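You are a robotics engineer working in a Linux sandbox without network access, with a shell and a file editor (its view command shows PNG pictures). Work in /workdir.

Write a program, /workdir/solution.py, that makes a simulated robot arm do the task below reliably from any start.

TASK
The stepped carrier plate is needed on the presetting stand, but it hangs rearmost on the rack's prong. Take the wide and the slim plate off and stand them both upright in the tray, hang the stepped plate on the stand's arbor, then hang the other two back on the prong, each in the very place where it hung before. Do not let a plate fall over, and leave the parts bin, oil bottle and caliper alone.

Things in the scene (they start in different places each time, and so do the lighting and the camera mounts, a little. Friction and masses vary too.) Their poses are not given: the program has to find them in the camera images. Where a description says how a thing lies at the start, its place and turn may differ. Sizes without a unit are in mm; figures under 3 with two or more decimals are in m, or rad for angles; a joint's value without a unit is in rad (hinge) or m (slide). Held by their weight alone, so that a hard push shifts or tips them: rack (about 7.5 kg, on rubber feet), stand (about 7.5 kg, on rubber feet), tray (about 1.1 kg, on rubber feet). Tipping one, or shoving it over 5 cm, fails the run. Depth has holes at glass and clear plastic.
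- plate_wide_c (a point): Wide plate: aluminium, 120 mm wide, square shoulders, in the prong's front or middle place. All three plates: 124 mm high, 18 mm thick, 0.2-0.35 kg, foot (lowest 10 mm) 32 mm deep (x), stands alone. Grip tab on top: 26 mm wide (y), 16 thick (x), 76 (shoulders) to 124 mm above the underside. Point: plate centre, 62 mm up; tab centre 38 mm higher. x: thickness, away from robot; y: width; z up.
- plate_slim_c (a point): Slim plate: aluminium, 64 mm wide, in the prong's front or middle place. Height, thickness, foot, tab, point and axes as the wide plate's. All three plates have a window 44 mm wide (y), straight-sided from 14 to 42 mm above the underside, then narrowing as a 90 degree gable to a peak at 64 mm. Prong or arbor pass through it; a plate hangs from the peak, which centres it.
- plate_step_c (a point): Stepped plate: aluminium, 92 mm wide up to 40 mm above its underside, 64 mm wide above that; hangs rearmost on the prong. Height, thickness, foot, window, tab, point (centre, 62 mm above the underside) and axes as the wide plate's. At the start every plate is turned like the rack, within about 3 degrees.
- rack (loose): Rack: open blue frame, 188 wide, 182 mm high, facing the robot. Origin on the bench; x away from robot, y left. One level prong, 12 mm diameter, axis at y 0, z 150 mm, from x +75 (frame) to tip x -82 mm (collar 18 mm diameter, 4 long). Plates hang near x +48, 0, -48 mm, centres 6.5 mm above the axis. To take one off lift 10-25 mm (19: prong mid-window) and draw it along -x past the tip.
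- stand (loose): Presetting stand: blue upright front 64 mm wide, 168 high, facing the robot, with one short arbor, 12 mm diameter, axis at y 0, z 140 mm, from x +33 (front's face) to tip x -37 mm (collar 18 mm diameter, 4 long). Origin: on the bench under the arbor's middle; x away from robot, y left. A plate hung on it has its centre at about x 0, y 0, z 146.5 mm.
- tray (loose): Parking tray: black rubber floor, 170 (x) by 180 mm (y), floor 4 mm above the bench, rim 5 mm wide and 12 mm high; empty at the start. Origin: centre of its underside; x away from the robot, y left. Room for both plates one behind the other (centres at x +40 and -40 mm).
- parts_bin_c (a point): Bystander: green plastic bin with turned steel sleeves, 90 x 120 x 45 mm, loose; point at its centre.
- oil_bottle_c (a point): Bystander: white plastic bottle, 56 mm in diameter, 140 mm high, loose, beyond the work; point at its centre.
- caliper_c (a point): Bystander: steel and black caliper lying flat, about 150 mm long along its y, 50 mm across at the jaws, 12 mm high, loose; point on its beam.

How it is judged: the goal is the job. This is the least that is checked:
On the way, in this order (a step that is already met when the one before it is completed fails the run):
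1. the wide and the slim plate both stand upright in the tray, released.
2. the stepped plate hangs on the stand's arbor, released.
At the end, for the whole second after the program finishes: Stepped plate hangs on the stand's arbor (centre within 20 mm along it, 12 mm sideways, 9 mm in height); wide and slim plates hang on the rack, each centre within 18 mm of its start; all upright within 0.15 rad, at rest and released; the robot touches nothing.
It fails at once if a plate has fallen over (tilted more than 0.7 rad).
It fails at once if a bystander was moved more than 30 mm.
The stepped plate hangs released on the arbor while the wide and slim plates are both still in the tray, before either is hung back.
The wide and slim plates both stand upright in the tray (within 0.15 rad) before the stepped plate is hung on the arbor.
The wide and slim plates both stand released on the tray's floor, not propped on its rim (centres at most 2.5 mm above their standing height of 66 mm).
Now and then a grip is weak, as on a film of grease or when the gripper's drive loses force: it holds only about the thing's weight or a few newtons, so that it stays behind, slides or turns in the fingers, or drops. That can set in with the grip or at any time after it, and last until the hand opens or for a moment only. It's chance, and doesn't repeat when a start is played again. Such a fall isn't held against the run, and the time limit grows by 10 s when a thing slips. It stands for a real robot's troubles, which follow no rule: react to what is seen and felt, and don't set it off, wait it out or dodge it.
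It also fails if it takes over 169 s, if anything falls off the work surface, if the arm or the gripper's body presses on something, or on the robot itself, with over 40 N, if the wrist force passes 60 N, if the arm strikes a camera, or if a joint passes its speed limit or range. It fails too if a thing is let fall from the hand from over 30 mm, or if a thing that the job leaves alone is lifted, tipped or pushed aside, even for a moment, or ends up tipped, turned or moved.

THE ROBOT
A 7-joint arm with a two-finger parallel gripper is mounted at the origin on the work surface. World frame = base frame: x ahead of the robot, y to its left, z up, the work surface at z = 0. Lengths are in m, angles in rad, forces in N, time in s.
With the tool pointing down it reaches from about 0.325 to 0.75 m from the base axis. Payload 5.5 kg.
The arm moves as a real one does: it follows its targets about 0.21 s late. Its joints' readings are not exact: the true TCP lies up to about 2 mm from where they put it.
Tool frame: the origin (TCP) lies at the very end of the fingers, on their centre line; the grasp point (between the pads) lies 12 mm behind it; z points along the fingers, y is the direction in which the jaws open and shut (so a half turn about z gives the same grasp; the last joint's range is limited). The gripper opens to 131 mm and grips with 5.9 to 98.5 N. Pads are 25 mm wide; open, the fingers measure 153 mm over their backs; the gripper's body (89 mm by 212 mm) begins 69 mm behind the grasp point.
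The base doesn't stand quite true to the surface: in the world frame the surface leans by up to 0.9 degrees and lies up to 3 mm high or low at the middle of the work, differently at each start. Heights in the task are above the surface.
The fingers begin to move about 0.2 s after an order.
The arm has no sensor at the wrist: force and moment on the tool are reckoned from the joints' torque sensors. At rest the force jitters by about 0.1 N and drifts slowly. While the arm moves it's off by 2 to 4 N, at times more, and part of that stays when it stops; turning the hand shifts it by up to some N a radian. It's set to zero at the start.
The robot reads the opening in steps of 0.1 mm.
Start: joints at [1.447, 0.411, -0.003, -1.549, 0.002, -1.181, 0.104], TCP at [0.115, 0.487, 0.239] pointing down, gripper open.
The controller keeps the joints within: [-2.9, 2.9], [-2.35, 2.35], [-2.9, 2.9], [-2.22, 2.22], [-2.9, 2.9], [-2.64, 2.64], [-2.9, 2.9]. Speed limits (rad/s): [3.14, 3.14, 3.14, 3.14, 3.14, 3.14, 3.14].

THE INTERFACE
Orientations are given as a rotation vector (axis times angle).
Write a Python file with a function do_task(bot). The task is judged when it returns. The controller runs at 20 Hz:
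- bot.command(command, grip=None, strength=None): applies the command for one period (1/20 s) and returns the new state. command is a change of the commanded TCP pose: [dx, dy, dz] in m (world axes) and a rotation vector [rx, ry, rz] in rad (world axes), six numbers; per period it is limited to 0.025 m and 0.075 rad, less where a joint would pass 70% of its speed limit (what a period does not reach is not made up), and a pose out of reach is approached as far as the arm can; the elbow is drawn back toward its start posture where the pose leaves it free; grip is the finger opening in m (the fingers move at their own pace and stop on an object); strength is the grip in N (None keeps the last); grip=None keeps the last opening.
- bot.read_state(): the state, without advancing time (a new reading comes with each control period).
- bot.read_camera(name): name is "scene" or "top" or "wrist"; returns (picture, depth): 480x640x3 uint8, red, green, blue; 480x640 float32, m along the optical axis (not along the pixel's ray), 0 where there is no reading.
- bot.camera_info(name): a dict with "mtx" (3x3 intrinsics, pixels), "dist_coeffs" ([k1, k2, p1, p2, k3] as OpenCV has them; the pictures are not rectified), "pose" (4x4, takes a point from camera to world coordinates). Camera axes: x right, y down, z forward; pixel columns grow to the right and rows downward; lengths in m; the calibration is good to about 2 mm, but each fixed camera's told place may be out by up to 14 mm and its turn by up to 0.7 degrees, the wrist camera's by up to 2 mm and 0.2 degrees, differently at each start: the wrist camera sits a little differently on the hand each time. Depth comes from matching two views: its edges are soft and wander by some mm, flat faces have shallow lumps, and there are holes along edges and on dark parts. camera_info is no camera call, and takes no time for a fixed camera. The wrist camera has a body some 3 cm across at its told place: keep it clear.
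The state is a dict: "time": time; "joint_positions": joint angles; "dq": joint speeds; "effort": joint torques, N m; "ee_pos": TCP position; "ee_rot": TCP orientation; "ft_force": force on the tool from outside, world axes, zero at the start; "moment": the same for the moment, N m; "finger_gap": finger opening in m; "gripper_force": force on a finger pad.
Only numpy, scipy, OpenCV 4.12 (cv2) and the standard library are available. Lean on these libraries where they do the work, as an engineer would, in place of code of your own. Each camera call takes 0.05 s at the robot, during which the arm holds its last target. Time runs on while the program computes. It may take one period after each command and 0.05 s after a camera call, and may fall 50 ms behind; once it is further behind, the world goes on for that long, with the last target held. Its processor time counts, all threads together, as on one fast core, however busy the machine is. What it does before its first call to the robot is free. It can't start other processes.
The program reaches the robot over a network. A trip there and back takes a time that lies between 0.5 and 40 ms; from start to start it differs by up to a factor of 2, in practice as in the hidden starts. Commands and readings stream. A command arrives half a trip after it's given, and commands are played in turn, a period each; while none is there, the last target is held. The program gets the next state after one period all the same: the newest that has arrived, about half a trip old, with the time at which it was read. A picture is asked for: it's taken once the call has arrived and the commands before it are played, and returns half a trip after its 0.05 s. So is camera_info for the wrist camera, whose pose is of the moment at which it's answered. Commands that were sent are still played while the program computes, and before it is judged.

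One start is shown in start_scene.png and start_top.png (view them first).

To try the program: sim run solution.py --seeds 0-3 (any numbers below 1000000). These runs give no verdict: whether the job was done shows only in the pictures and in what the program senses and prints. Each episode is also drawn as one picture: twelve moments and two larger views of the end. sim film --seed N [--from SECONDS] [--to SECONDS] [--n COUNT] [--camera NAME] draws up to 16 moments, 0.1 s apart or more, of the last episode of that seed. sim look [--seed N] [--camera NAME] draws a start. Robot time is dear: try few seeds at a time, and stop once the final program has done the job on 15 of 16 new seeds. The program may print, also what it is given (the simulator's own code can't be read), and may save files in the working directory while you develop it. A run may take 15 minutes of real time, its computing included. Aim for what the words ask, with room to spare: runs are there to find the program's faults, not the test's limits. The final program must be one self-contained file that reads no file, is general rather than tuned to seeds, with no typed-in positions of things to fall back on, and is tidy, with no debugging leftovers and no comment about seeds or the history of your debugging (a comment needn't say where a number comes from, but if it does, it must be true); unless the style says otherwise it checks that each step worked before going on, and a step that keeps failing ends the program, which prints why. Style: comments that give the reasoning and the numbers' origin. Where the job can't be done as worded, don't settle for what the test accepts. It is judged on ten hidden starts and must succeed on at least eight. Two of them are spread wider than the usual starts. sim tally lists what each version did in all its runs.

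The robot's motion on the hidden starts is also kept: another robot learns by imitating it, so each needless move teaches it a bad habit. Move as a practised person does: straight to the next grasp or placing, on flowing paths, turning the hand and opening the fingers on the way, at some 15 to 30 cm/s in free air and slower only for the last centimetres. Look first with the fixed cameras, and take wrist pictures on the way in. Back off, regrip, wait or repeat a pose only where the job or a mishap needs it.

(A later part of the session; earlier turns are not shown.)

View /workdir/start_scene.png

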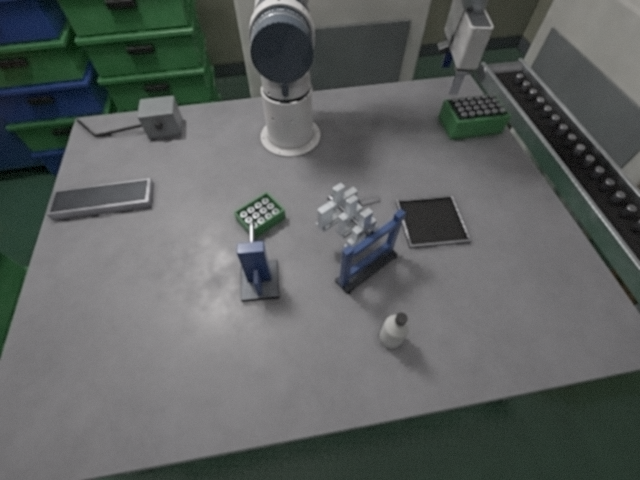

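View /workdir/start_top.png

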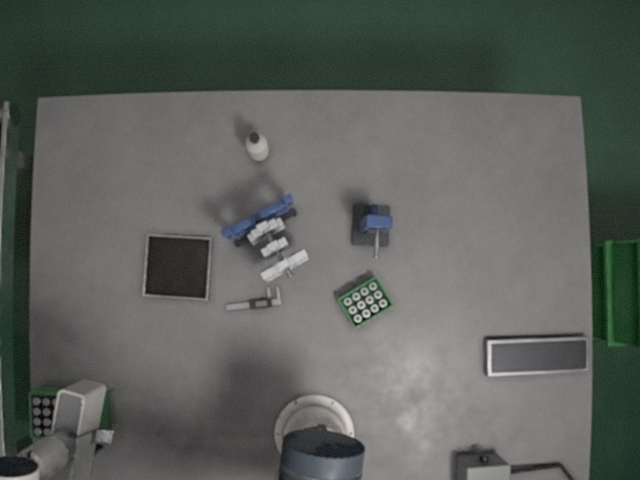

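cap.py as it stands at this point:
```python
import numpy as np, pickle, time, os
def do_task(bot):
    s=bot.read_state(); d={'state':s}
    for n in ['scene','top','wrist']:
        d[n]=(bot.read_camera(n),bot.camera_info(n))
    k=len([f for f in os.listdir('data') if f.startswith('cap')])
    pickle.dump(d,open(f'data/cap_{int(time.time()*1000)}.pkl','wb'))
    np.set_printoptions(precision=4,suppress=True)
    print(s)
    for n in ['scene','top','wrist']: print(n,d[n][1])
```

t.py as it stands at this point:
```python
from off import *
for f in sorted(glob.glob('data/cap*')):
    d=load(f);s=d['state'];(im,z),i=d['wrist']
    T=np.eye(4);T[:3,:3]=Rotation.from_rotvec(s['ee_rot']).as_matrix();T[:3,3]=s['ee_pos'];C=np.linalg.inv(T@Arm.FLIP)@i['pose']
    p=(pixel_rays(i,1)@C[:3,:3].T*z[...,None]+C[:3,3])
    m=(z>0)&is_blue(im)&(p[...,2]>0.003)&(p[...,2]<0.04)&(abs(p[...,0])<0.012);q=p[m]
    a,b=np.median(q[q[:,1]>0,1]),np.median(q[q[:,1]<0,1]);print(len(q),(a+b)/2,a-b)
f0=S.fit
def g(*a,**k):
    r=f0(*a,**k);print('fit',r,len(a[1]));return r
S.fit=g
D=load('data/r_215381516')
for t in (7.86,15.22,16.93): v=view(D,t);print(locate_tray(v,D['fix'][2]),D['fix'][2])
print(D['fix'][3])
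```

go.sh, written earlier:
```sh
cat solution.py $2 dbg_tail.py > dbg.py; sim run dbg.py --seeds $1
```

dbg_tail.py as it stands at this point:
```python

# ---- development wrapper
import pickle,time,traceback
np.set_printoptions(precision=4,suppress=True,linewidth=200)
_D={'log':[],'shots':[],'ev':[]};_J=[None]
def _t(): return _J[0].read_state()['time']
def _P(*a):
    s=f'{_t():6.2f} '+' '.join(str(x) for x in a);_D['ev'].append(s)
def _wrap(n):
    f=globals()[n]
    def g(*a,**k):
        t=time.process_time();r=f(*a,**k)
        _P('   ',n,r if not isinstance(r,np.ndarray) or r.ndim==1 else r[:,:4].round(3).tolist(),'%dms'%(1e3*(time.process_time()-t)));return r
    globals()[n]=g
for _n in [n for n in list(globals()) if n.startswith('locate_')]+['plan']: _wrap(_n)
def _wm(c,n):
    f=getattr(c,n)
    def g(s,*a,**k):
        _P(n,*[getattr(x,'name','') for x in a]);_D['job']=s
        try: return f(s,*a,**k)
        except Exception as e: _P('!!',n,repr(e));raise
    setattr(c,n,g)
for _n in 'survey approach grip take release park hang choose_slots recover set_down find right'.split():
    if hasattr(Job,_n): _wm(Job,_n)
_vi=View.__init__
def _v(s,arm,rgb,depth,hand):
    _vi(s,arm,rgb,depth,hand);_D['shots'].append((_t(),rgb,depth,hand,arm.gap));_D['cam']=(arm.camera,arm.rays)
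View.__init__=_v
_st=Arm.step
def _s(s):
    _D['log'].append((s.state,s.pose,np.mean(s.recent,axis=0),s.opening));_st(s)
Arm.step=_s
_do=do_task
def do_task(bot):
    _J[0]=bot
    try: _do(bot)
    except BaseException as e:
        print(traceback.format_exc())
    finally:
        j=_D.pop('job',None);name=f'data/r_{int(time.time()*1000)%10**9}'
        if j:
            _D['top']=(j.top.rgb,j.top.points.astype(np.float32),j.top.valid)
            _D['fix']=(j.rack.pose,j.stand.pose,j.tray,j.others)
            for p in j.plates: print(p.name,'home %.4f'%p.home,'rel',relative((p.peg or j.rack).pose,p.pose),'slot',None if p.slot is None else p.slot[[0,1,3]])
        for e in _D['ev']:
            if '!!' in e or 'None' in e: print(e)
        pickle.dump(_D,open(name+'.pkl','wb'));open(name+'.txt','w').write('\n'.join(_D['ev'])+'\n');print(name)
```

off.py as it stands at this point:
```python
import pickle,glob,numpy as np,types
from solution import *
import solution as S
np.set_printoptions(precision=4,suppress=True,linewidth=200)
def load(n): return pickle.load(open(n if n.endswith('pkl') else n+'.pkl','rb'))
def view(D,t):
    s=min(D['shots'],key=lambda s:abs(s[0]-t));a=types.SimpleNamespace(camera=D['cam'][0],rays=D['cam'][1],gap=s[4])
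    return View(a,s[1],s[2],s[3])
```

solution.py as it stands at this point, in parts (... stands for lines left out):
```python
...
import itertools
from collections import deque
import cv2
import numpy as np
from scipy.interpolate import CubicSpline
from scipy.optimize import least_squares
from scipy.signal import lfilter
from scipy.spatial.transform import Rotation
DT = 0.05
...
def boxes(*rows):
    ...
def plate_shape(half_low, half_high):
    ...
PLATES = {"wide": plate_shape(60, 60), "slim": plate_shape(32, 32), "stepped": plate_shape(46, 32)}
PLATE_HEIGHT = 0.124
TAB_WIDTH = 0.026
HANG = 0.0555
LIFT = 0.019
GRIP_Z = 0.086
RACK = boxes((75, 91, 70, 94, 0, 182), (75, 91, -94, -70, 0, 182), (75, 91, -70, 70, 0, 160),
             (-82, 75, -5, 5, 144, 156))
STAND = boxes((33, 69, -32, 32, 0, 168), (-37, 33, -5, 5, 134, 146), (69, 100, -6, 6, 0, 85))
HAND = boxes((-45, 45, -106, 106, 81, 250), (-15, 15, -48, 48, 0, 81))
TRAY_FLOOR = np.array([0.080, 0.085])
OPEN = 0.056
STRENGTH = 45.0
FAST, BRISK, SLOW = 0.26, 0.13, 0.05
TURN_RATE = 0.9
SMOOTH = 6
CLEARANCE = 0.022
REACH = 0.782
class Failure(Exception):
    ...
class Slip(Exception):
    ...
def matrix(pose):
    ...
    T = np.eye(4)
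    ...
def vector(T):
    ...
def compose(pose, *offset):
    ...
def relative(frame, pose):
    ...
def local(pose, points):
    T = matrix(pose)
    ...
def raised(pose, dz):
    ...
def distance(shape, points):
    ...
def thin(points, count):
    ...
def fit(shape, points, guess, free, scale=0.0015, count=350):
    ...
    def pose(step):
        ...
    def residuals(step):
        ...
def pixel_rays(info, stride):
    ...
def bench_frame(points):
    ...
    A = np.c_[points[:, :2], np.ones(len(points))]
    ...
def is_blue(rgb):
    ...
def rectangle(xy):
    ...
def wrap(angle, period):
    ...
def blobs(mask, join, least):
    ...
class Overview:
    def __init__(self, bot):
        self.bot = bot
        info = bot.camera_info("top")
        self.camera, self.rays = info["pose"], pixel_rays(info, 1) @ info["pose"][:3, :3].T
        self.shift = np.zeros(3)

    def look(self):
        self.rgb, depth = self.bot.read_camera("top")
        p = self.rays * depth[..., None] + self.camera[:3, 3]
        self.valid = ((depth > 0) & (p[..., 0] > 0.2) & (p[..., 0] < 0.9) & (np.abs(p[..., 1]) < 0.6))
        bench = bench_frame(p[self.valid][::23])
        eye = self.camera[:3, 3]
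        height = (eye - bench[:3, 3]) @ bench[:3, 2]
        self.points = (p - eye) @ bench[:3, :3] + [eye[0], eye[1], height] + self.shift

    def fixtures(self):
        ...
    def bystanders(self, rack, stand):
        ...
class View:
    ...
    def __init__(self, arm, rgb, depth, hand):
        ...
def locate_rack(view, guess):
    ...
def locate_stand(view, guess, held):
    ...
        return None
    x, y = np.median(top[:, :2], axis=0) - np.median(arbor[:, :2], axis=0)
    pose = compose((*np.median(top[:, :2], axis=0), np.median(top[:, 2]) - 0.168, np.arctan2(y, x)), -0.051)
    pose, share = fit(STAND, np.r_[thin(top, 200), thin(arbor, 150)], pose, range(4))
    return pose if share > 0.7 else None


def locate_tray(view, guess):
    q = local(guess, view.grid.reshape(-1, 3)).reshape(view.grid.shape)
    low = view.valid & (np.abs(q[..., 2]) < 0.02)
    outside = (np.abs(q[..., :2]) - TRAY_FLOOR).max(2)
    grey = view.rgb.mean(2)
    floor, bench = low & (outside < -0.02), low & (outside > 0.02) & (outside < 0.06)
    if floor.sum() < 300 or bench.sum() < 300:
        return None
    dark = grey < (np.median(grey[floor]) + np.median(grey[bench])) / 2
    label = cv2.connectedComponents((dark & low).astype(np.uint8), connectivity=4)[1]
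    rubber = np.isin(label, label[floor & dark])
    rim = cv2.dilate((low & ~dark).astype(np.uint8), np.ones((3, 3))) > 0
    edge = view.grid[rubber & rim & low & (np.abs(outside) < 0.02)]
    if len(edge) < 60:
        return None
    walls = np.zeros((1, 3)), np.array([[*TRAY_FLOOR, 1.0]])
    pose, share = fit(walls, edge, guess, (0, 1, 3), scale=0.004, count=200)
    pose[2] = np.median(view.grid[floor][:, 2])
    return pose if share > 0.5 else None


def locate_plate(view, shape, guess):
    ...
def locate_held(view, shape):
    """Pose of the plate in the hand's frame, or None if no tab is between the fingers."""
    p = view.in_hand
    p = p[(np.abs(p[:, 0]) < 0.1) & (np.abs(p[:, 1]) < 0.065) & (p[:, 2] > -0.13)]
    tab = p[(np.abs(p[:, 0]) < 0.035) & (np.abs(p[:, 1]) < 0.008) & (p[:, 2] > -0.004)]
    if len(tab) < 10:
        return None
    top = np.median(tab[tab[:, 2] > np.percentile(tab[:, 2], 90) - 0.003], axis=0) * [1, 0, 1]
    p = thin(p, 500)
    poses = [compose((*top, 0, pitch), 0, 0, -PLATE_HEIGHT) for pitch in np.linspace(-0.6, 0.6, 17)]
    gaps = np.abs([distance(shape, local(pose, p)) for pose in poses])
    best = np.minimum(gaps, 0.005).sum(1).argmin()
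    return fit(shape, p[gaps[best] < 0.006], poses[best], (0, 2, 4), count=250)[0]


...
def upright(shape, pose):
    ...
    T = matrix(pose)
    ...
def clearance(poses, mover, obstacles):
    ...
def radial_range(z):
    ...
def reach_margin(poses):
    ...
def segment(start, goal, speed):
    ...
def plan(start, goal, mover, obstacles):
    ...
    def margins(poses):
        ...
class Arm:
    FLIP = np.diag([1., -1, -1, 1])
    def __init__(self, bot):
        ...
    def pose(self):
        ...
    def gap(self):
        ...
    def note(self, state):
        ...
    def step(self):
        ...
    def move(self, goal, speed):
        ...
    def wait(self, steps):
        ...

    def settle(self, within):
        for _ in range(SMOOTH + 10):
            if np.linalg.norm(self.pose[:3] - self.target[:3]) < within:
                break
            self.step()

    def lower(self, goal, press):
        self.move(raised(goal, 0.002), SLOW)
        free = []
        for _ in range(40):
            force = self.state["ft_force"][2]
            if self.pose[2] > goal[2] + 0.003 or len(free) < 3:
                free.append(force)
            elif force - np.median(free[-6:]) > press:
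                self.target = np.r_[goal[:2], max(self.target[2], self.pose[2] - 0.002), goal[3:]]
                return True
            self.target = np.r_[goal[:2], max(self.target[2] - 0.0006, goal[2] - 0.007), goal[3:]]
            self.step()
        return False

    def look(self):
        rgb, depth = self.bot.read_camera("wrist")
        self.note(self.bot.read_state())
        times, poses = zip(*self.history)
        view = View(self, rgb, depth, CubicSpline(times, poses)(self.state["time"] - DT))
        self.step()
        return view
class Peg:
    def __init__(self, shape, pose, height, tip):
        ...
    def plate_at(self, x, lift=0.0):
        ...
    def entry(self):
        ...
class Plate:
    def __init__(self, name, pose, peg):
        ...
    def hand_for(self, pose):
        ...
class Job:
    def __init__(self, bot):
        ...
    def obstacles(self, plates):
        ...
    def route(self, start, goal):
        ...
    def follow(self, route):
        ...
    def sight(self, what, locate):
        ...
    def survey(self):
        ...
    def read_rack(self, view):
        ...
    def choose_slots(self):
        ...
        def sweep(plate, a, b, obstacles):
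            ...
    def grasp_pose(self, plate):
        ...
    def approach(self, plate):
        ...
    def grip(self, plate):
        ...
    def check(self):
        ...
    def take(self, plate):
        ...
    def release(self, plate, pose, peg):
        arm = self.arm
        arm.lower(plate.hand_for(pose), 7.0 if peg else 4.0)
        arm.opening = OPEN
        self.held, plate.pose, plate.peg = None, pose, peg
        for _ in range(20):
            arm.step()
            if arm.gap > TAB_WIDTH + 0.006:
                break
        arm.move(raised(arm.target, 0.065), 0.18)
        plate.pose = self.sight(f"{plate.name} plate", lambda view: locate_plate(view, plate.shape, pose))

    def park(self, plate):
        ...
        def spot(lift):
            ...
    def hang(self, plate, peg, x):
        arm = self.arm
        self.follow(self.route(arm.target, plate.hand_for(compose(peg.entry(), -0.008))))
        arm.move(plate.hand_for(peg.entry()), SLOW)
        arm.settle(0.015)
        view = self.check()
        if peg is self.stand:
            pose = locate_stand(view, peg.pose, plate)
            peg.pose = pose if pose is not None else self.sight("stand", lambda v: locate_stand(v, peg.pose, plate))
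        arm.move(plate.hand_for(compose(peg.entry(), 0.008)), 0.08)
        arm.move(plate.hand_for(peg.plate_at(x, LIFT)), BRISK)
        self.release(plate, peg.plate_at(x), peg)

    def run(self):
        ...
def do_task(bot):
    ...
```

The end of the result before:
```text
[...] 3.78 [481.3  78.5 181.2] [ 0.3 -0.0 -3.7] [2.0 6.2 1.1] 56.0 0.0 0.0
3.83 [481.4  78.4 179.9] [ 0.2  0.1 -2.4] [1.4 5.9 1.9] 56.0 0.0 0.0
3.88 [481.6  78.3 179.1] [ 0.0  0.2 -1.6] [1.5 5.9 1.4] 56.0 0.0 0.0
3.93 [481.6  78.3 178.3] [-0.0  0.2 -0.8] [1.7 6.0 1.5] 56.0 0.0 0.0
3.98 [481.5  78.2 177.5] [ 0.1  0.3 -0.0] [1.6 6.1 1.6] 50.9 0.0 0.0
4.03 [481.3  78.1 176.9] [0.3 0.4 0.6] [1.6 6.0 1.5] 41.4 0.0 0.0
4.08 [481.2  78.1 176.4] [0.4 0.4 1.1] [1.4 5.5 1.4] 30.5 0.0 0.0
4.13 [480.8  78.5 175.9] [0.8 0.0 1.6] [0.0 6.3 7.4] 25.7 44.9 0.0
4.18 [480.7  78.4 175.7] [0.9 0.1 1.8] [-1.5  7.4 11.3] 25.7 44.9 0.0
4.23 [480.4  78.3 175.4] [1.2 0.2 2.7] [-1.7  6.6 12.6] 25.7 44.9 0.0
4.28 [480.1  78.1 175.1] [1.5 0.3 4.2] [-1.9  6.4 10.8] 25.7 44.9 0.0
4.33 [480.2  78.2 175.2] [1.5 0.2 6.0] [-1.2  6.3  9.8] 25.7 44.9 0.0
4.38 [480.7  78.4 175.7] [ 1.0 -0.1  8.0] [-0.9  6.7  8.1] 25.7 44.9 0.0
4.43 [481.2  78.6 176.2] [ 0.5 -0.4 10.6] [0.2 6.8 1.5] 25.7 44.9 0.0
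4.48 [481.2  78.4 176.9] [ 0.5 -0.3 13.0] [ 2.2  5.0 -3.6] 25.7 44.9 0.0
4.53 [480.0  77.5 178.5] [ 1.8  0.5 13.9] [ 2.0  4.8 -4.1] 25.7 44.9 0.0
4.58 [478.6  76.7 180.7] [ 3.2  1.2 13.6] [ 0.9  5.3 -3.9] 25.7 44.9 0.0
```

```bash
cd /workdir; python3 - <<'E'
import pickle,numpy as np
D=pickle.load(open('data/q_215649195.pkl','rb'))
t=np.array([s[0]['time'] for s in D['log']]);P=np.array([s[1][:3] for s in D['log']])
v=np.linalg.norm(np.diff(P,axis=0),axis=1)/np.diff(t)
print(' '.join(('*' if d>0.08 else '')+'%d'%(x*100) for x,d in list(zip(v,np.diff(t)))[:400]))
E
python3 - <<'E'
s=open('/workdir/solution.py').read()
a=s.index('    def lower(self');b=s.index('    def look(self):\n        rgb, depth = self.bot.read_camera("wrist")')
s=s[:a]+'''    def lower(self, goal):
        self.move(raised(goal, 0.002), SLOW)
        self.target = goal
        free = deque([self.state["ft_force"][2]], 6)
        for _ in range(25):
            height, force = self.pose[2] - goal[2], self.state["ft_force"][2]
            if height < 0.0006 or force - np.median(free) > 7:
                break
            if height > 0.003:
                free.append(force)
            self.step()
        self.target = np.r_[self.pose[:2], max(self.pose[2], goal[2]), goal[3:]]
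        self.recent.extend([self.target] * SMOOTH)

'''+s[b:]
s=s.replace("arm.lower(plate.hand_for(pose), 7.0 if peg else 4.0)","arm.lower(plate.hand_for(pose))")
s=s.replace('''    p = view.in_hand
    p = p[''','''    p = view.in_hand[view.points[:, 2] > 0.02]
    p = p[''')
s=s.replace('''def locate_tray(''','''def locate_rod(view, peg):
    q = local(compose(peg.pose, 0, 0, peg.height), view.points)
    q = q[(q[:, 0] > peg.tip + 0.006) & (q[:, 0] < peg.tip + 0.062) & (np.abs(q[:, 1]) < 0.013)
          & (np.abs(q[:, 2] - 0.005) < 0.005)]
    if len(q) < 30:
        return None
    return compose(peg.pose, 0, np.mean(q[:, 1]), np.percentile(q[:, 2], 75) - 0.0052)


def locate_tray(''')
s=s.replace('''        arm.move(plate.hand_for(compose(peg.entry(), 0.008)), 0.08)
''','''        pose = locate_rod(view, peg)
        if pose is not None:
            peg.pose = pose
        arm.move(plate.hand_for(compose(peg.entry(), 0.008)), 0.08)
''')
open('/workdir/solution.py','w').write(s)
s=open('/workdir/dbg_tail.py').read()
s=s.replace("_D['shots'].append((_t(),rgb,depth,hand,arm.gap))","_D['shots'].append((_t(),rgb,depth,hand,arm.gap))").replace("        pickle.dump(_D","        _D['shots']=[(t,cv2.imencode('.jpg',r,[1,92])[1],cv2.imencode('.png',(np.clip(d,0,3)*2e4).astype(np.uint16))[1],h,g) for t,r,d,h,g in _D['shots'][-130:]]\n        pickle.dump(_D")
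open('/workdir/dbg_tail.py','w').write(s)
E
sed -i 's/^for t,rgb,d,h,g in D\[.shots.\]:/&\n    rgb=cv2.imdecode(rgb,1)/' sh.py
sed -i 's/return View(a,s\[1\],s\[2\],s\[3\])/return View(a,cv2.imdecode(s[1],1),cv2.imdecode(s[2],-1).astype(np.float32)\/2e4,s[3])/' off.py
rm data/r_* data/q_*; bash go.sh 8-15 mon.py | grep -v drawn
```

```text
*0 0 0 1 5 11 16 19 22 23 24 25 25 25 25 25 25 25 26 26 26 25 25 25 26 26 26 25 25 25 25 25 25 25 25 25 *25 22 17 14 14 11 7 9 7 9 10 11 11 11 11 12 12 12 12 12 12 12 12 11 9 8 6 4 2 1 1 1 1 1 1 0 0 0 0 0 *1 4 4 4 5 *5 3 2 1 1 *2 7 5 5 7 9 9 9 10 *11 10 8 8 10 11 14 18 *20 22 18 16 18 19 20 20 21 *22 23 19 17 18 18 19 21 21 *24 23 18 17 18 18 19 19 20 *21 22 18 17 18 19 20 20 21 *23 23 18 17 19 20 *18 *13 10 8 7 6 7 8 7 9 *12 11 9 7 7 6 6 5 4 3 3 2 2 1 0 0 0 0 3 5 1 0 2 0 3 6 *12 17 15 12 12 12 13 14 17 20 23 24 25 25 25 24 24 25 25 24 24 24 24 24 25 25 26 25 25 25 25 24 24 24 26 27 26 26 27 26 26 25 26 26 26 26 *25 22 17 13 12 13 12 12 13 14 13 12 12 12 11 9 7 5 4 2 1 1 0 0 0 0 0 0 0 0 0 0 2 3 3 *5 6 4 3 2 *2 5 5 5 7 8 9 9 *10 11 8 8 9 10 10 10 10 *11 11 8 7 8 9 10 12 17 *20 22 18 16 18 19 20 20 21 *23 23 18 16 17 18 19 20 *21 22 19 17 19 20 21 22 22 *22 22 18 16 18 18 20 20 21 *22 23 19 17 *17 14 11 8 *7 8 6 6 7 8 9 9 *9 8 6 5 4 4 3 2 2 1 1 1 0 0 0 0 2 3 0 0 0 0 4 6 *12 17 14 12 12 12 13 14 18 21 23 24 24 24 25 25 25 25 26 25 25 25 24 24 25 25 25 25 25 25 25 25
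seed 8: ran (45.72 s, 0.38 s of it while the program computed)
  peaks (forces smoothed over 0.04 s; joint_speed as a share of its limit): {'wrist_N': 15.18, 'joint_speed': 0.21}
  printed:
    wide home -0.0514 rel [-0.051   0.0032  0.0948 -0.0038 -0.      0.059 ] slot [0.04 0.   0.  ]
    slim home 0.0019 rel [ 0.0029  0.0031  0.0937 -0.0071  0.      0.0464] slot [-0.04  0.    0.  ]
    stepped home 0.0481 rel [0.0009 0.0011 0.0847 0.0143 0.     0.0326] slot None
    data/r_215878923
seed 9: ran (46.51 s, 0.42 s of it while the program computed)
  peaks (forces smoothed over 0.04 s; joint_speed as a share of its limit): {'wrist_N': 10.4, 'joint_speed': 0.27}
  printed:
    slim home -0.0481 rel [-0.0481  0.0014  0.0933  0.0118  0.      0.019 ] slot [0.04 0.   0.  ]
    wide home -0.0040 rel [-0.0029  0.0037  0.0946  0.0087 -0.      0.0563] slot [-0.04  0.    0.  ]
    stepped home 0.0501 rel [ 0.0006  0.0005  0.085  -0.0038  0.      0.017 ] slot None
    data/r_215882576
seed 10: ran (45.57 s, 0.38 s of it while the program computed)
  peaks (forces smoothed over 0.04 s; joint_speed as a share of its limit): {'wrist_N': 6.94, 'joint_speed': 0.22}
  printed:
    wide home -0.0488 rel [-0.0498  0.001   0.0931  0.015   0.      0.0113] slot [0.04 0.   0.  ]
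    slim home 0.0014 rel [0.001  0.0018 0.0934 0.0205 0.     0.0262] slot [-0.04  0.    0.  ]
    stepped home 0.0495 rel [0.0006 0.0006 0.084  0.0411 0.     0.0158] slot None
    data/r_215848218
seed 11: ran (45.38 s, 0.38 s of it while the program computed)
  peaks (forces smoothed over 0.04 s; joint_speed as a share of its limit): {'wrist_N': 10.8, 'joint_speed': 0.23}
  printed:
    wide home -0.0530 rel [-0.0531 -0.0002  0.0934 -0.0008  0.      0.0128] slot [0.04 0.   0.  ]
    slim home -0.0006 rel [0.0002 0.003  0.0947 0.0017 0.     0.0409] slot [-0.04  0.    0.  ]
    stepped home 0.0466 rel [ 0.0015  0.0025  0.0835 -0.0142  0.      0.0286] slot None
    data/r_215878934
seed 12: ran (48.6 s, 0.41 s of it while the program computed)
  peaks (forces smoothed over 0.04 s; joint_speed as a share of its limit): {'wrist_N': 16.97, 'joint_speed': 0.24}
  printed:
    slim home -0.0508 rel [-0.0502  0.0036  0.0943 -0.015   0.      0.0602] slot [0.04 0.   0.  ]
    wide home 0.0010 rel [ 0.0015  0.0026  0.0946 -0.0043  0.      0.0517] slot [-0.04  0.    0.  ]
    stepped home 0.0472 rel [0.0006 0.0024 0.084  0.0154 0.     0.0411] slot None
    data/r_215938646
seed 13: ran (1.4 s, 0.05 s of it while the program computed)
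  peaks (forces smoothed over 0.04 s; joint_speed as a share of its limit): {'wrist_N': 0.13, 'joint_speed': 0.0}
  printed:
    Stopped: the top camera does not show the rack
    data/r_215885145
seed 14: ran (53.7 s, 0.47 s of it while the program computed)
  peaks (forces smoothed over 0.04 s; joint_speed as a share of its limit): {'wrist_N': 5.13, 'joint_speed': 0.27}
  printed:
    wide home -0.0489 rel [-0.0481  0.      0.0932  0.0148  0.     -0.005 ] slot [0.04 0.   0.  ]
    slim home 0.0058 rel [0.0063 0.0032 0.0936 0.0186 0.     0.0234] slot [-0.04  0.    0.  ]
    stepped home 0.0496 rel [ 0.0004  0.0005  0.0834 -0.0021  0.      0.0209] slot None
     13.43     locate_plate None 0ms
    data/r_215972503
seed 15: ran (1.35 s)
  peaks (forces smoothed over 0.04 s; joint_speed as a share of its limit): {'wrist_N': 0.13, 'joint_speed': 0.0}
  printed:
    Stopped: the top camera does not show the tray
    data/r_215888531
8 run
```

```bash
cd /workdir; grep -E "rod|release|locate_rack|locate_stand" data/r_215938646.txt; grep -A1 release data/r_215938646.txt | tail -12; python3 - <<'E'
from off import *
o=[]
for n in ('data/r_215885145','data/r_215888531'):
    pass
D=load('data/r_215938646');L=D['log']
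for i in range(1,len(L)):
    if L[i][3]==OPEN and L[i-1][3]==0 and L[i][1][2]>0.15:
        print()
        for s,p,c,o in L[i-8:i+9]:
            R=matrix(c)[:3,:3];print('%.2f'%s['time'],(relative(L[i-9][2],p)*1e3).round(1),(s['ft_force']@R).round(1),round(s['finger_gap']*1e3,1))
E
sim run cap.py --seeds 13-13 >/dev/null; sim run cap.py --seeds 15-15 >/dev/null; python3 - <<'E'
import pickle,glob,cv2,numpy as np
o=[]
for f in sorted(glob.glob('/workdir/data/cap*'))[-2:]:
    d=pickle.load(open(f,'rb'));im,z=d['top'][0]
    c=cv2.applyColorMap(np.clip((z-1.05)/0.35*255,0,255).astype(np.uint8),cv2.COLORMAP_TURBO);c[z==0]=0
    o.append(np.hstack([im[...,::-1],c,d['scene'][0][0][...,::-1]]))
cv2.imwrite('/workdir/a.png',np.vstack(o))
E
```

View /workdir/a.png

```text
  2.11     locate_rack [ 0.6005  0.2958 -0.0015  0.2289  0.      0.    ] 18ms
  7.69 release slim  
 16.02 release wide  
 26.67     locate_stand [ 0.5085 -0.362  -0.002  -0.1389  0.      0.    ] 18ms
 26.67     locate_rod [ 0.5087 -0.3602 -0.0009 -0.1389  0.      0.    ] 1ms
 27.92 release stepped  
 35.29     locate_rod [0.6001 0.2977 0.0003 0.2289 0.     0.    ] 3ms
 36.55 release wide  
 43.93     locate_rod [0.6    0.2981 0.0001 0.2289 0.     0.    ] 0ms
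 44.58 release slim  
--
 16.02 release wide  
 16.22     locate_held [-0.0007  0.     -0.0858  0.      0.001   0.    ] 17ms
--
 27.92 release stepped  
 28.07     locate_held [-0.0003  0.     -0.0858  0.     -0.0004  0.    ] 10ms
--
 36.55 release wide  
 38.21     locate_plate [0.6008 0.301  0.0947 0.2246 0.     0.0517] 8ms
--
 44.58 release slim  
 44.73     locate_held [ 0.0005  0.     -0.086   0.      0.0036  0.    ] 21ms

28.52 [-1.1 -0.3  6.3 -0.1  0.9  0.3] [-2.3  2.5 -0.8] 25.7
28.57 [ 0.8 -1.1  5.3 -0.3 -2.6 -1.3] [-0.5  2.3  0.3] 25.7
28.62 [ 1.2 -1.2  3.7 -0.4 -3.2 -1.6] [-0.4  2.3  0.5] 25.7
28.67 [ 0.7 -0.9  1.5 -0.6 -1.8 -0.9] [0.2 2.3 0. ] 25.7
28.72 [ 0.2 -0.6 -0.4 -0.6 -0.6 -0.2] [ 0.1  1.8 -0.4] 25.7
28.77 [ 0.  -0.5 -1.7 -0.6 -0.2 -0. ] [-0.1  1.7 -0.5] 25.7
28.82 [ 0.  -0.5 -2.5 -0.6 -0.1  0.1] [-0.4  3.1  1.5] 25.7
28.87 [ 0.1 -0.1 -2.9 -0.4 -0.1  0.6] [-0.6  4.5  3.2] 25.7
28.92 [ 0.3  0.3 -3.5 -0.1  0.1  1.3] [-0.6  5.7  5.1] 25.7
28.97 [ 0.3  0.8 -4.1  0.3  0.5  2. ] [-0.6  7.6  9.1] 25.7
29.02 [ 0.4  0.7 -4.2  0.4  0.7  1.8] [-1.1  8.1 11.2] 25.7
29.07 [ 0.4  0.7 -4.3  0.4  1.1  1.7] [-2.   8.9 16.8] 25.7
29.12 [ 0.4  0.7 -4.3  0.5  1.5  1.5] [-2.6  9.8 19.6] 25.7
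29.17 [ 0.4 -0.2 -5.6  0.2  1.9  0.2] [-1.1  3.2  2.3] 30.8
29.22 [-0.8 -0.5 -7.  -0.8  4.5  0.8] [-1.8  1.2  0.2] 40.2
29.27 [-0.8 -0.6 -6.7 -1.   4.1  0.7] [-1.   1.9  2. ] 49.9
29.32 [-0.5 -0.4 -6.7 -0.8  3.9  0.9] [-1.3  2.2  1.2] 53.8

37.05 [-3.1 -0.3  5.2 -0.   4.7 -1.4] [-2.1  1.1 -2.1] 25.7
37.10 [-1.7  0.6  3.8  0.4  2.2  0.4] [-1.6  2.2 -1.1] 25.7
37.15 [-0.4  1.3  2.6  0.8 -0.3  1.9] [-1.6  3.4 -1.6] 25.7
37.20 [ 0.6  1.7  1.6  0.9 -2.   3. ] [-0.9  1.4 -1.5] 25.7
37.25 [ 1.   1.9  0.3  1.1 -2.5  3.4] [-1.1  0.7 -0.7] 25.7
37.30 [ 0.7  2.1 -1.1  1.8 -1.7  3.5] [-0.7  0.9 -0.9] 25.7
37.35 [ 0.3  2.  -2.3  2.  -0.7  3. ] [-0.9  1.3 -1.5] 25.7
37.40 [ 0.2  1.  -2.9  1.2 -0.5  1.9] [-1.   1.4 -1.4] 25.7
37.45 [ 0.4 -0.2 -3.2 -0.1 -0.9  0.7] [-1.3  1.4 -0.8] 25.7
37.50 [ 0.7 -0.4 -3.2 -0.5 -1.6  0.7] [-1.2  3.4  0.3] 25.7
37.55 [ 0.7 -0.3 -3.1 -0.1 -1.9  0.4] [-1.3  3.4  0.5] 25.7
37.60 [ 0.7 -0.5 -3.2 -0.4 -1.7  0.8] [-2.3  5.1  2.4] 25.7
37.65 [ 0.8 -0.5 -3.2 -0.2 -1.8  0.6] [-2.   5.2  3. ] 25.7
37.70 [ 0.7 -1.4 -3.4 -0.4 -1.5 -1. ] [-1.4  2.3  1.1] 30.8
37.75 [ 0.9 -2.7 -3.6 -1.9 -1.4 -2.1] [-0.7  1.1  1.8] 40.2
37.80 [ 0.9 -3.2 -3.7 -2.4 -1.3 -2.7] [-1.1  1.   1.3] 49.9
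37.85 [ 0.8 -2.7 -3.8 -1.6 -1.1 -2.5] [-1.5  1.5  0.6] 53.8

45.28 [-0.1  1.2  5.3  1.  -0.5  2.1] [-2.2  2.2 -1.9] 25.7
45.33 [ 0.9  1.7  4.1  1.2 -1.8  3. ] [-2.5  2.2 -1.6] 25.7
45.38 [ 1.3  2.   2.8  1.6 -2.5  3.7] [-2.1  2.6 -1.3] 25.7
45.43 [ 1.   1.8  1.5  1.7 -1.8  3.2] [-2.1  2.4 -1.3] 25.7
45.48 [ 0.7  0.6  0.4  0.6 -0.9  1.9] [-2.6  2.5 -2.4] 25.7
45.53 [ 0.8 -0.8 -0.1 -0.9 -0.9  0.6] [-2.4  2.4 -1.9] 25.7
45.58 [ 0.9 -1.4 -0.4 -1.6 -1.2  0.3] [-3.3  4.4 -0.8] 25.7
45.63 [ 1.1 -1.3 -0.4 -1.1 -2.  -0.2] [-2.6  3.7 -1.2] 25.7
45.68 [ 1.  -1.1 -0.6 -0.6 -2.1 -0.5] [-2.2  3.9 -1.1] 25.7
45.73 [ 0.9 -1.1 -0.7 -0.1 -2.1 -1. ] [-2.6  3.7 -0.9] 25.7
45.78 [ 0.8 -1.  -0.8  0.6 -2.1 -1.3] [-2.4  3.8 -0.5] 25.7
45.83 [ 0.8 -1.  -0.9  0.9 -1.8 -1.1] [-2.2  4.2  0.5] 25.7
45.88 [ 0.6 -0.9 -1.2  0.7 -1.3 -0.4] [-2.   5.   1.1] 25.7
45.93 [ 0.3 -1.6 -1.5  0.5 -0.3 -1.4] [-3.2  1.8  0.7] 30.8
45.98 [ 0.5 -2.3 -1.6 -0.1 -0.4 -2. ] [-2.4  2.4  0.5] 40.3
46.03 [ 0.3 -2.5 -1.7 -0.4  0.1 -2. ] [-2.7  2.2  0.2] 49.9
46.08 [ 0.1 -2.1 -1.9 -0.2  0.5 -1.2] [-2.7  2.1 -0. ] 53.8
```

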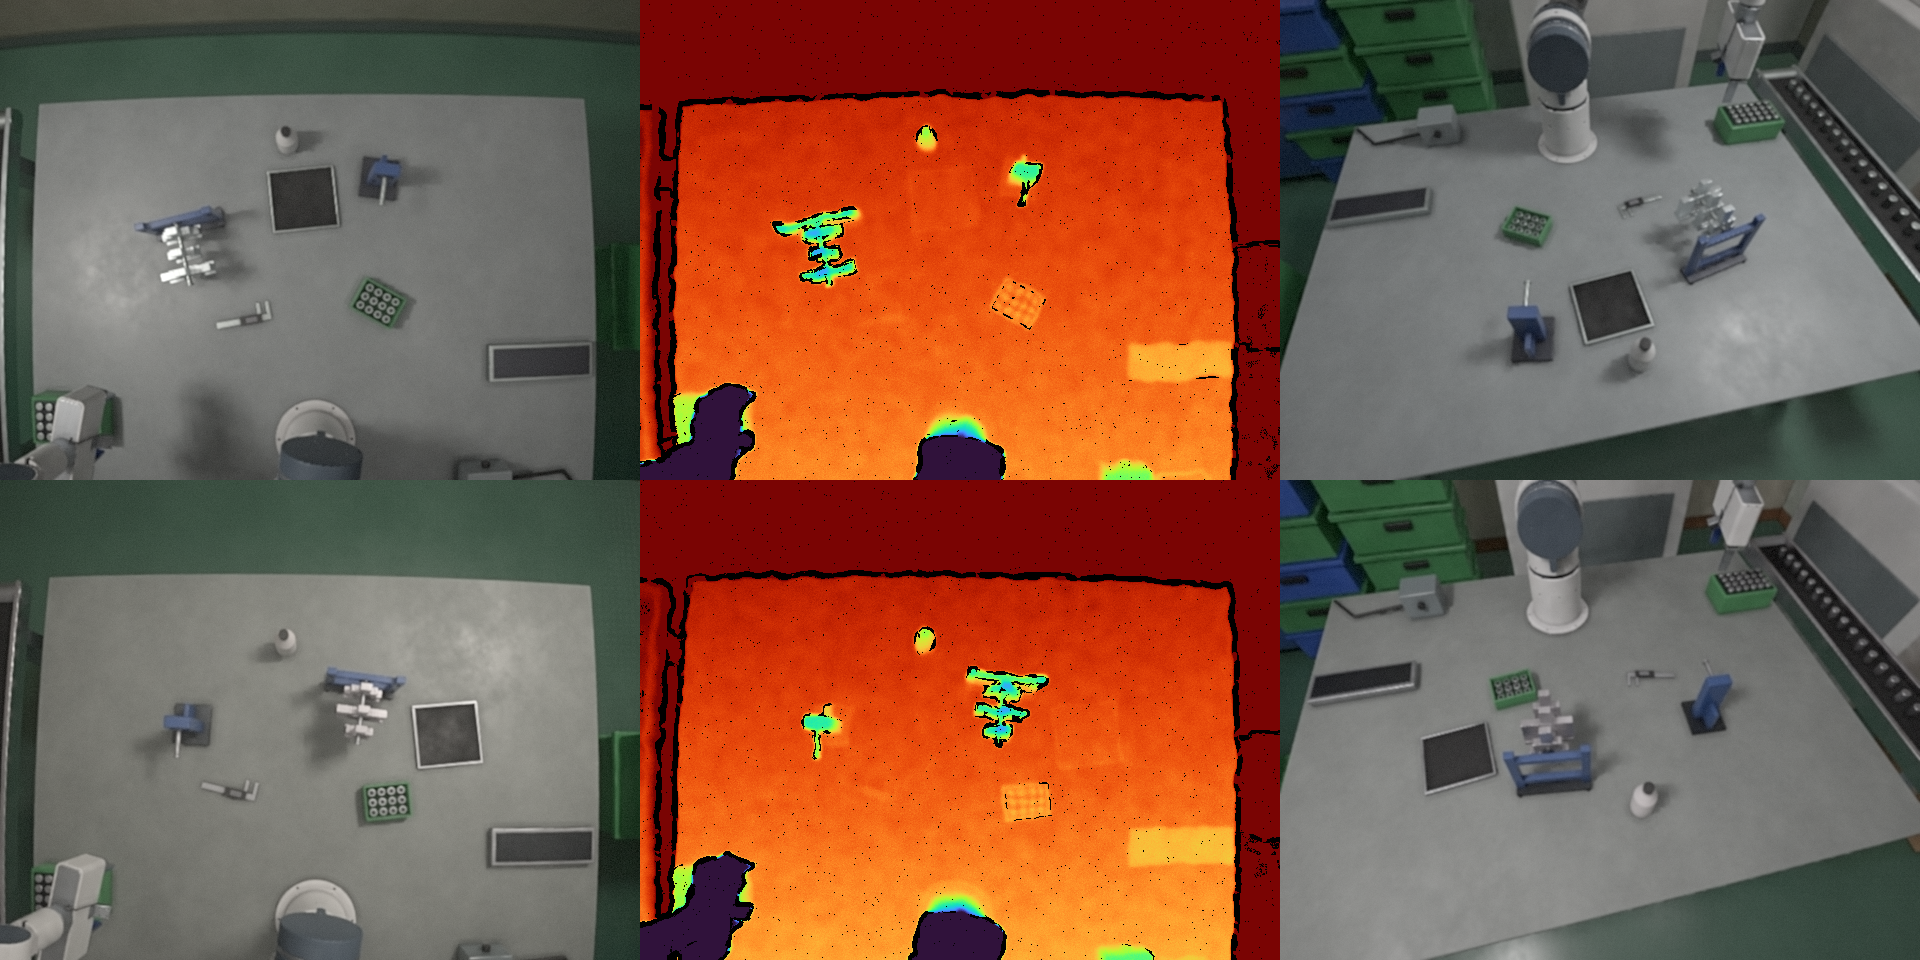

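```bash
cd /workdir; cat > t.py <<'E'
from off import *
import re
for f in sorted(glob.glob('data/r_*.txt')):
    D=load(f[:-4]);ev=open(f).read().split('\n')
    if 'fix' not in D: continue
    out=[]
    for i,e in enumerate(ev):
        if 'locate_rod' in e:
            t=float(e.split()[0]);v=view(D,t-0.05);p=v.in_hand
            sh=p[(abs(p[:,0])<0.006)&(abs(p[:,2]+0.010)<0.003)]
            ft=p[(abs(p[:,0]-0.012)<0.006)&(abs(p[:,2]+0.076)<0.004)]
            pose=np.array(e.split('[')[1].split(']')[0].split(),float);hh=0.14 if 'stand' in ev[i-1] else 0.15
            q=local(compose(pose,0,0,hh),v.points);tip=-0.037 if hh==0.14 else -0.082
            q=q[(q[:,0]>tip+0.006)&(q[:,0]<tip+0.062)&(abs(q[:,1])<0.013)&(abs(q[:,2]-0.003)<0.007)]
            A=np.c_[np.ones(len(q)),q[:,1],q[:,1]**2];m=abs(q[:,1])<0.005;c=np.linalg.lstsq(A[m],q[m,2],rcond=None)[0]
            r=[x for x in ev[i:] if 'locate_plate' in x][0].split(']')[0].split()[-1]
            out.append('sh %.1f ft %.1f rod ext %.1f apex %.1f z %.1f roll %s'%(1e3*np.percentile(sh[:,1],[2,98]).mean(),1e3*np.percentile(ft[:,1],[2,98]).mean(),1e3*np.percentile(q[:,1],[2,98]).mean(),-1e3*c[1]/2/c[2],c[0]*1e3,r))
    print(f,D['cam'][0][1,3].round(4),*out,sep='\n   ')
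E
python3 t.py
```

```text
data/r_215848218.txt
   0.0076
   sh 0.6 ft 0.3 rod ext 0.3 apex -0.1 z 5.1 roll 0.0158
   sh 0.2 ft 0.9 rod ext -0.2 apex 0.4 z 5.3 roll 0.0262
   sh 0.3 ft 0.7 rod ext -0.3 apex -0.1 z 5.2 roll 0.0113
data/r_215878923.txt
   0.0084
   sh 0.5 ft -0.0 rod ext 0.5 apex -0.1 z 5.3 roll 0.0326
   sh 0.6 ft 0.2 rod ext 0.5 apex 0.3 z 5.2 roll 0.0464
   sh -0.2 ft 1.0 rod ext 0.1 apex -0.3 z 5.4 roll 0.059
data/r_215878934.txt
   0.0097
   sh 0.3 ft -0.7 rod ext -0.0 apex 0.1 z 5.3 roll 0.0286
   sh 0.4 ft 1.5 rod ext -0.1 apex 0.2 z 5.1 roll 0.0409
   sh -0.5 ft 0.1 rod ext 0.3 apex 0.1 z 5.4 roll 0.0128
data/r_215882576.txt
   0.0099
   sh 0.6 ft 1.7 rod ext -0.3 apex -0.3 z 5.2 roll 0.017
   sh -0.3 ft 0.1 rod ext 0.1 apex 0.2 z 5.3 roll 0.0563
   sh 0.7 ft -0.5 rod ext -0.1 apex 0.1 z 5.3 roll 0.019
data/r_215938646.txt
   0.009
   sh 0.3 ft 1.2 rod ext -0.2 apex -0.3 z 5.1 roll 0.0411
   sh 0.5 ft 1.5 rod ext -0.1 apex -0.1 z 5.3 roll 0.0517
   sh 0.8 ft 1.3 rod ext -0.0 apex -0.4 z 5.3 roll 0.0602
data/r_215972503.txt
   0.0096
   sh 0.9 ft 1.6 rod ext -0.1 apex -0.0 z 5.2 roll 0.0209
   sh 0.5 ft 1.5 rod ext 0.0 apex 0.0 z 5.2 roll 0.0234
   sh 0.1 ft 0.3 rod ext 0.1 apex -0.4 z 5.1 roll -0.005
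```

```bash
cd /workdir; cat > gf.py <<'E'
from off import *
for f in sorted(glob.glob('data/r_*.txt')):
    L=load(f[:-4])['log']
    w=[(round(L[i][0]['time'],2),round(L[i][0]['gripper_force'],1)) for i in range(12,len(L)) if all(l[3]==0 for l in L[i-12:i+1]) and L[i][0]['gripper_force']<40]
    z=[float(e.split('[')[1].split()[2]) for e in open(f) if 'locate_held [' in e]
    print(f,w[:3],len(w),(min(z),max(z)) if z else '')
E
python3 gf.py; sim tally
```

```text
data/r_215848218.txt [] 0 (-0.0859, -0.0835)
data/r_215878923.txt [] 0 (-0.0861, -0.0838)
data/r_215878934.txt [] 0 (-0.0861, -0.0833)
data/r_215882576.txt [] 0 (-0.086, -0.0842)
data/r_215885145.txt [] 0 
data/r_215888531.txt [] 0 
data/r_215938646.txt [] 0 (-0.0861, -0.0838)
data/r_215972503.txt [] 0 (-0.0865, -0.0828)
version 1, cap.py: 10 runs, on seeds 0-7,13,15; peak wrist force 1 N, highest fall 0 mm, largest shift of a thing to be left alone 0 mm
version 2, ex.py: 2 runs, on seeds 0-1; peak wrist force 2 N, highest fall 0 mm, largest shift of a thing to be left alone 0 mm
version 3, ex2.py: 3 runs, on seeds 2-4; peak wrist force 2 N, highest fall 0 mm, largest shift of a thing to be left alone 0 mm
version 4, dbg.py: 2 runs, on seeds 0-1; peak wrist force 13 N, highest fall 0 mm, largest shift of a thing to be left alone 5 mm
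version 5, dbg.py: 6 runs, on seeds 2-7; peak wrist force 41 N, highest fall 0 mm, largest shift of a thing to be left alone 4 mm
version 6, dbg.py: 8 runs, on seeds 8-15; peak wrist force 17 N, highest fall 0 mm, largest shift of a thing to be left alone 5 mm
The program as it stands hasn't run.
```

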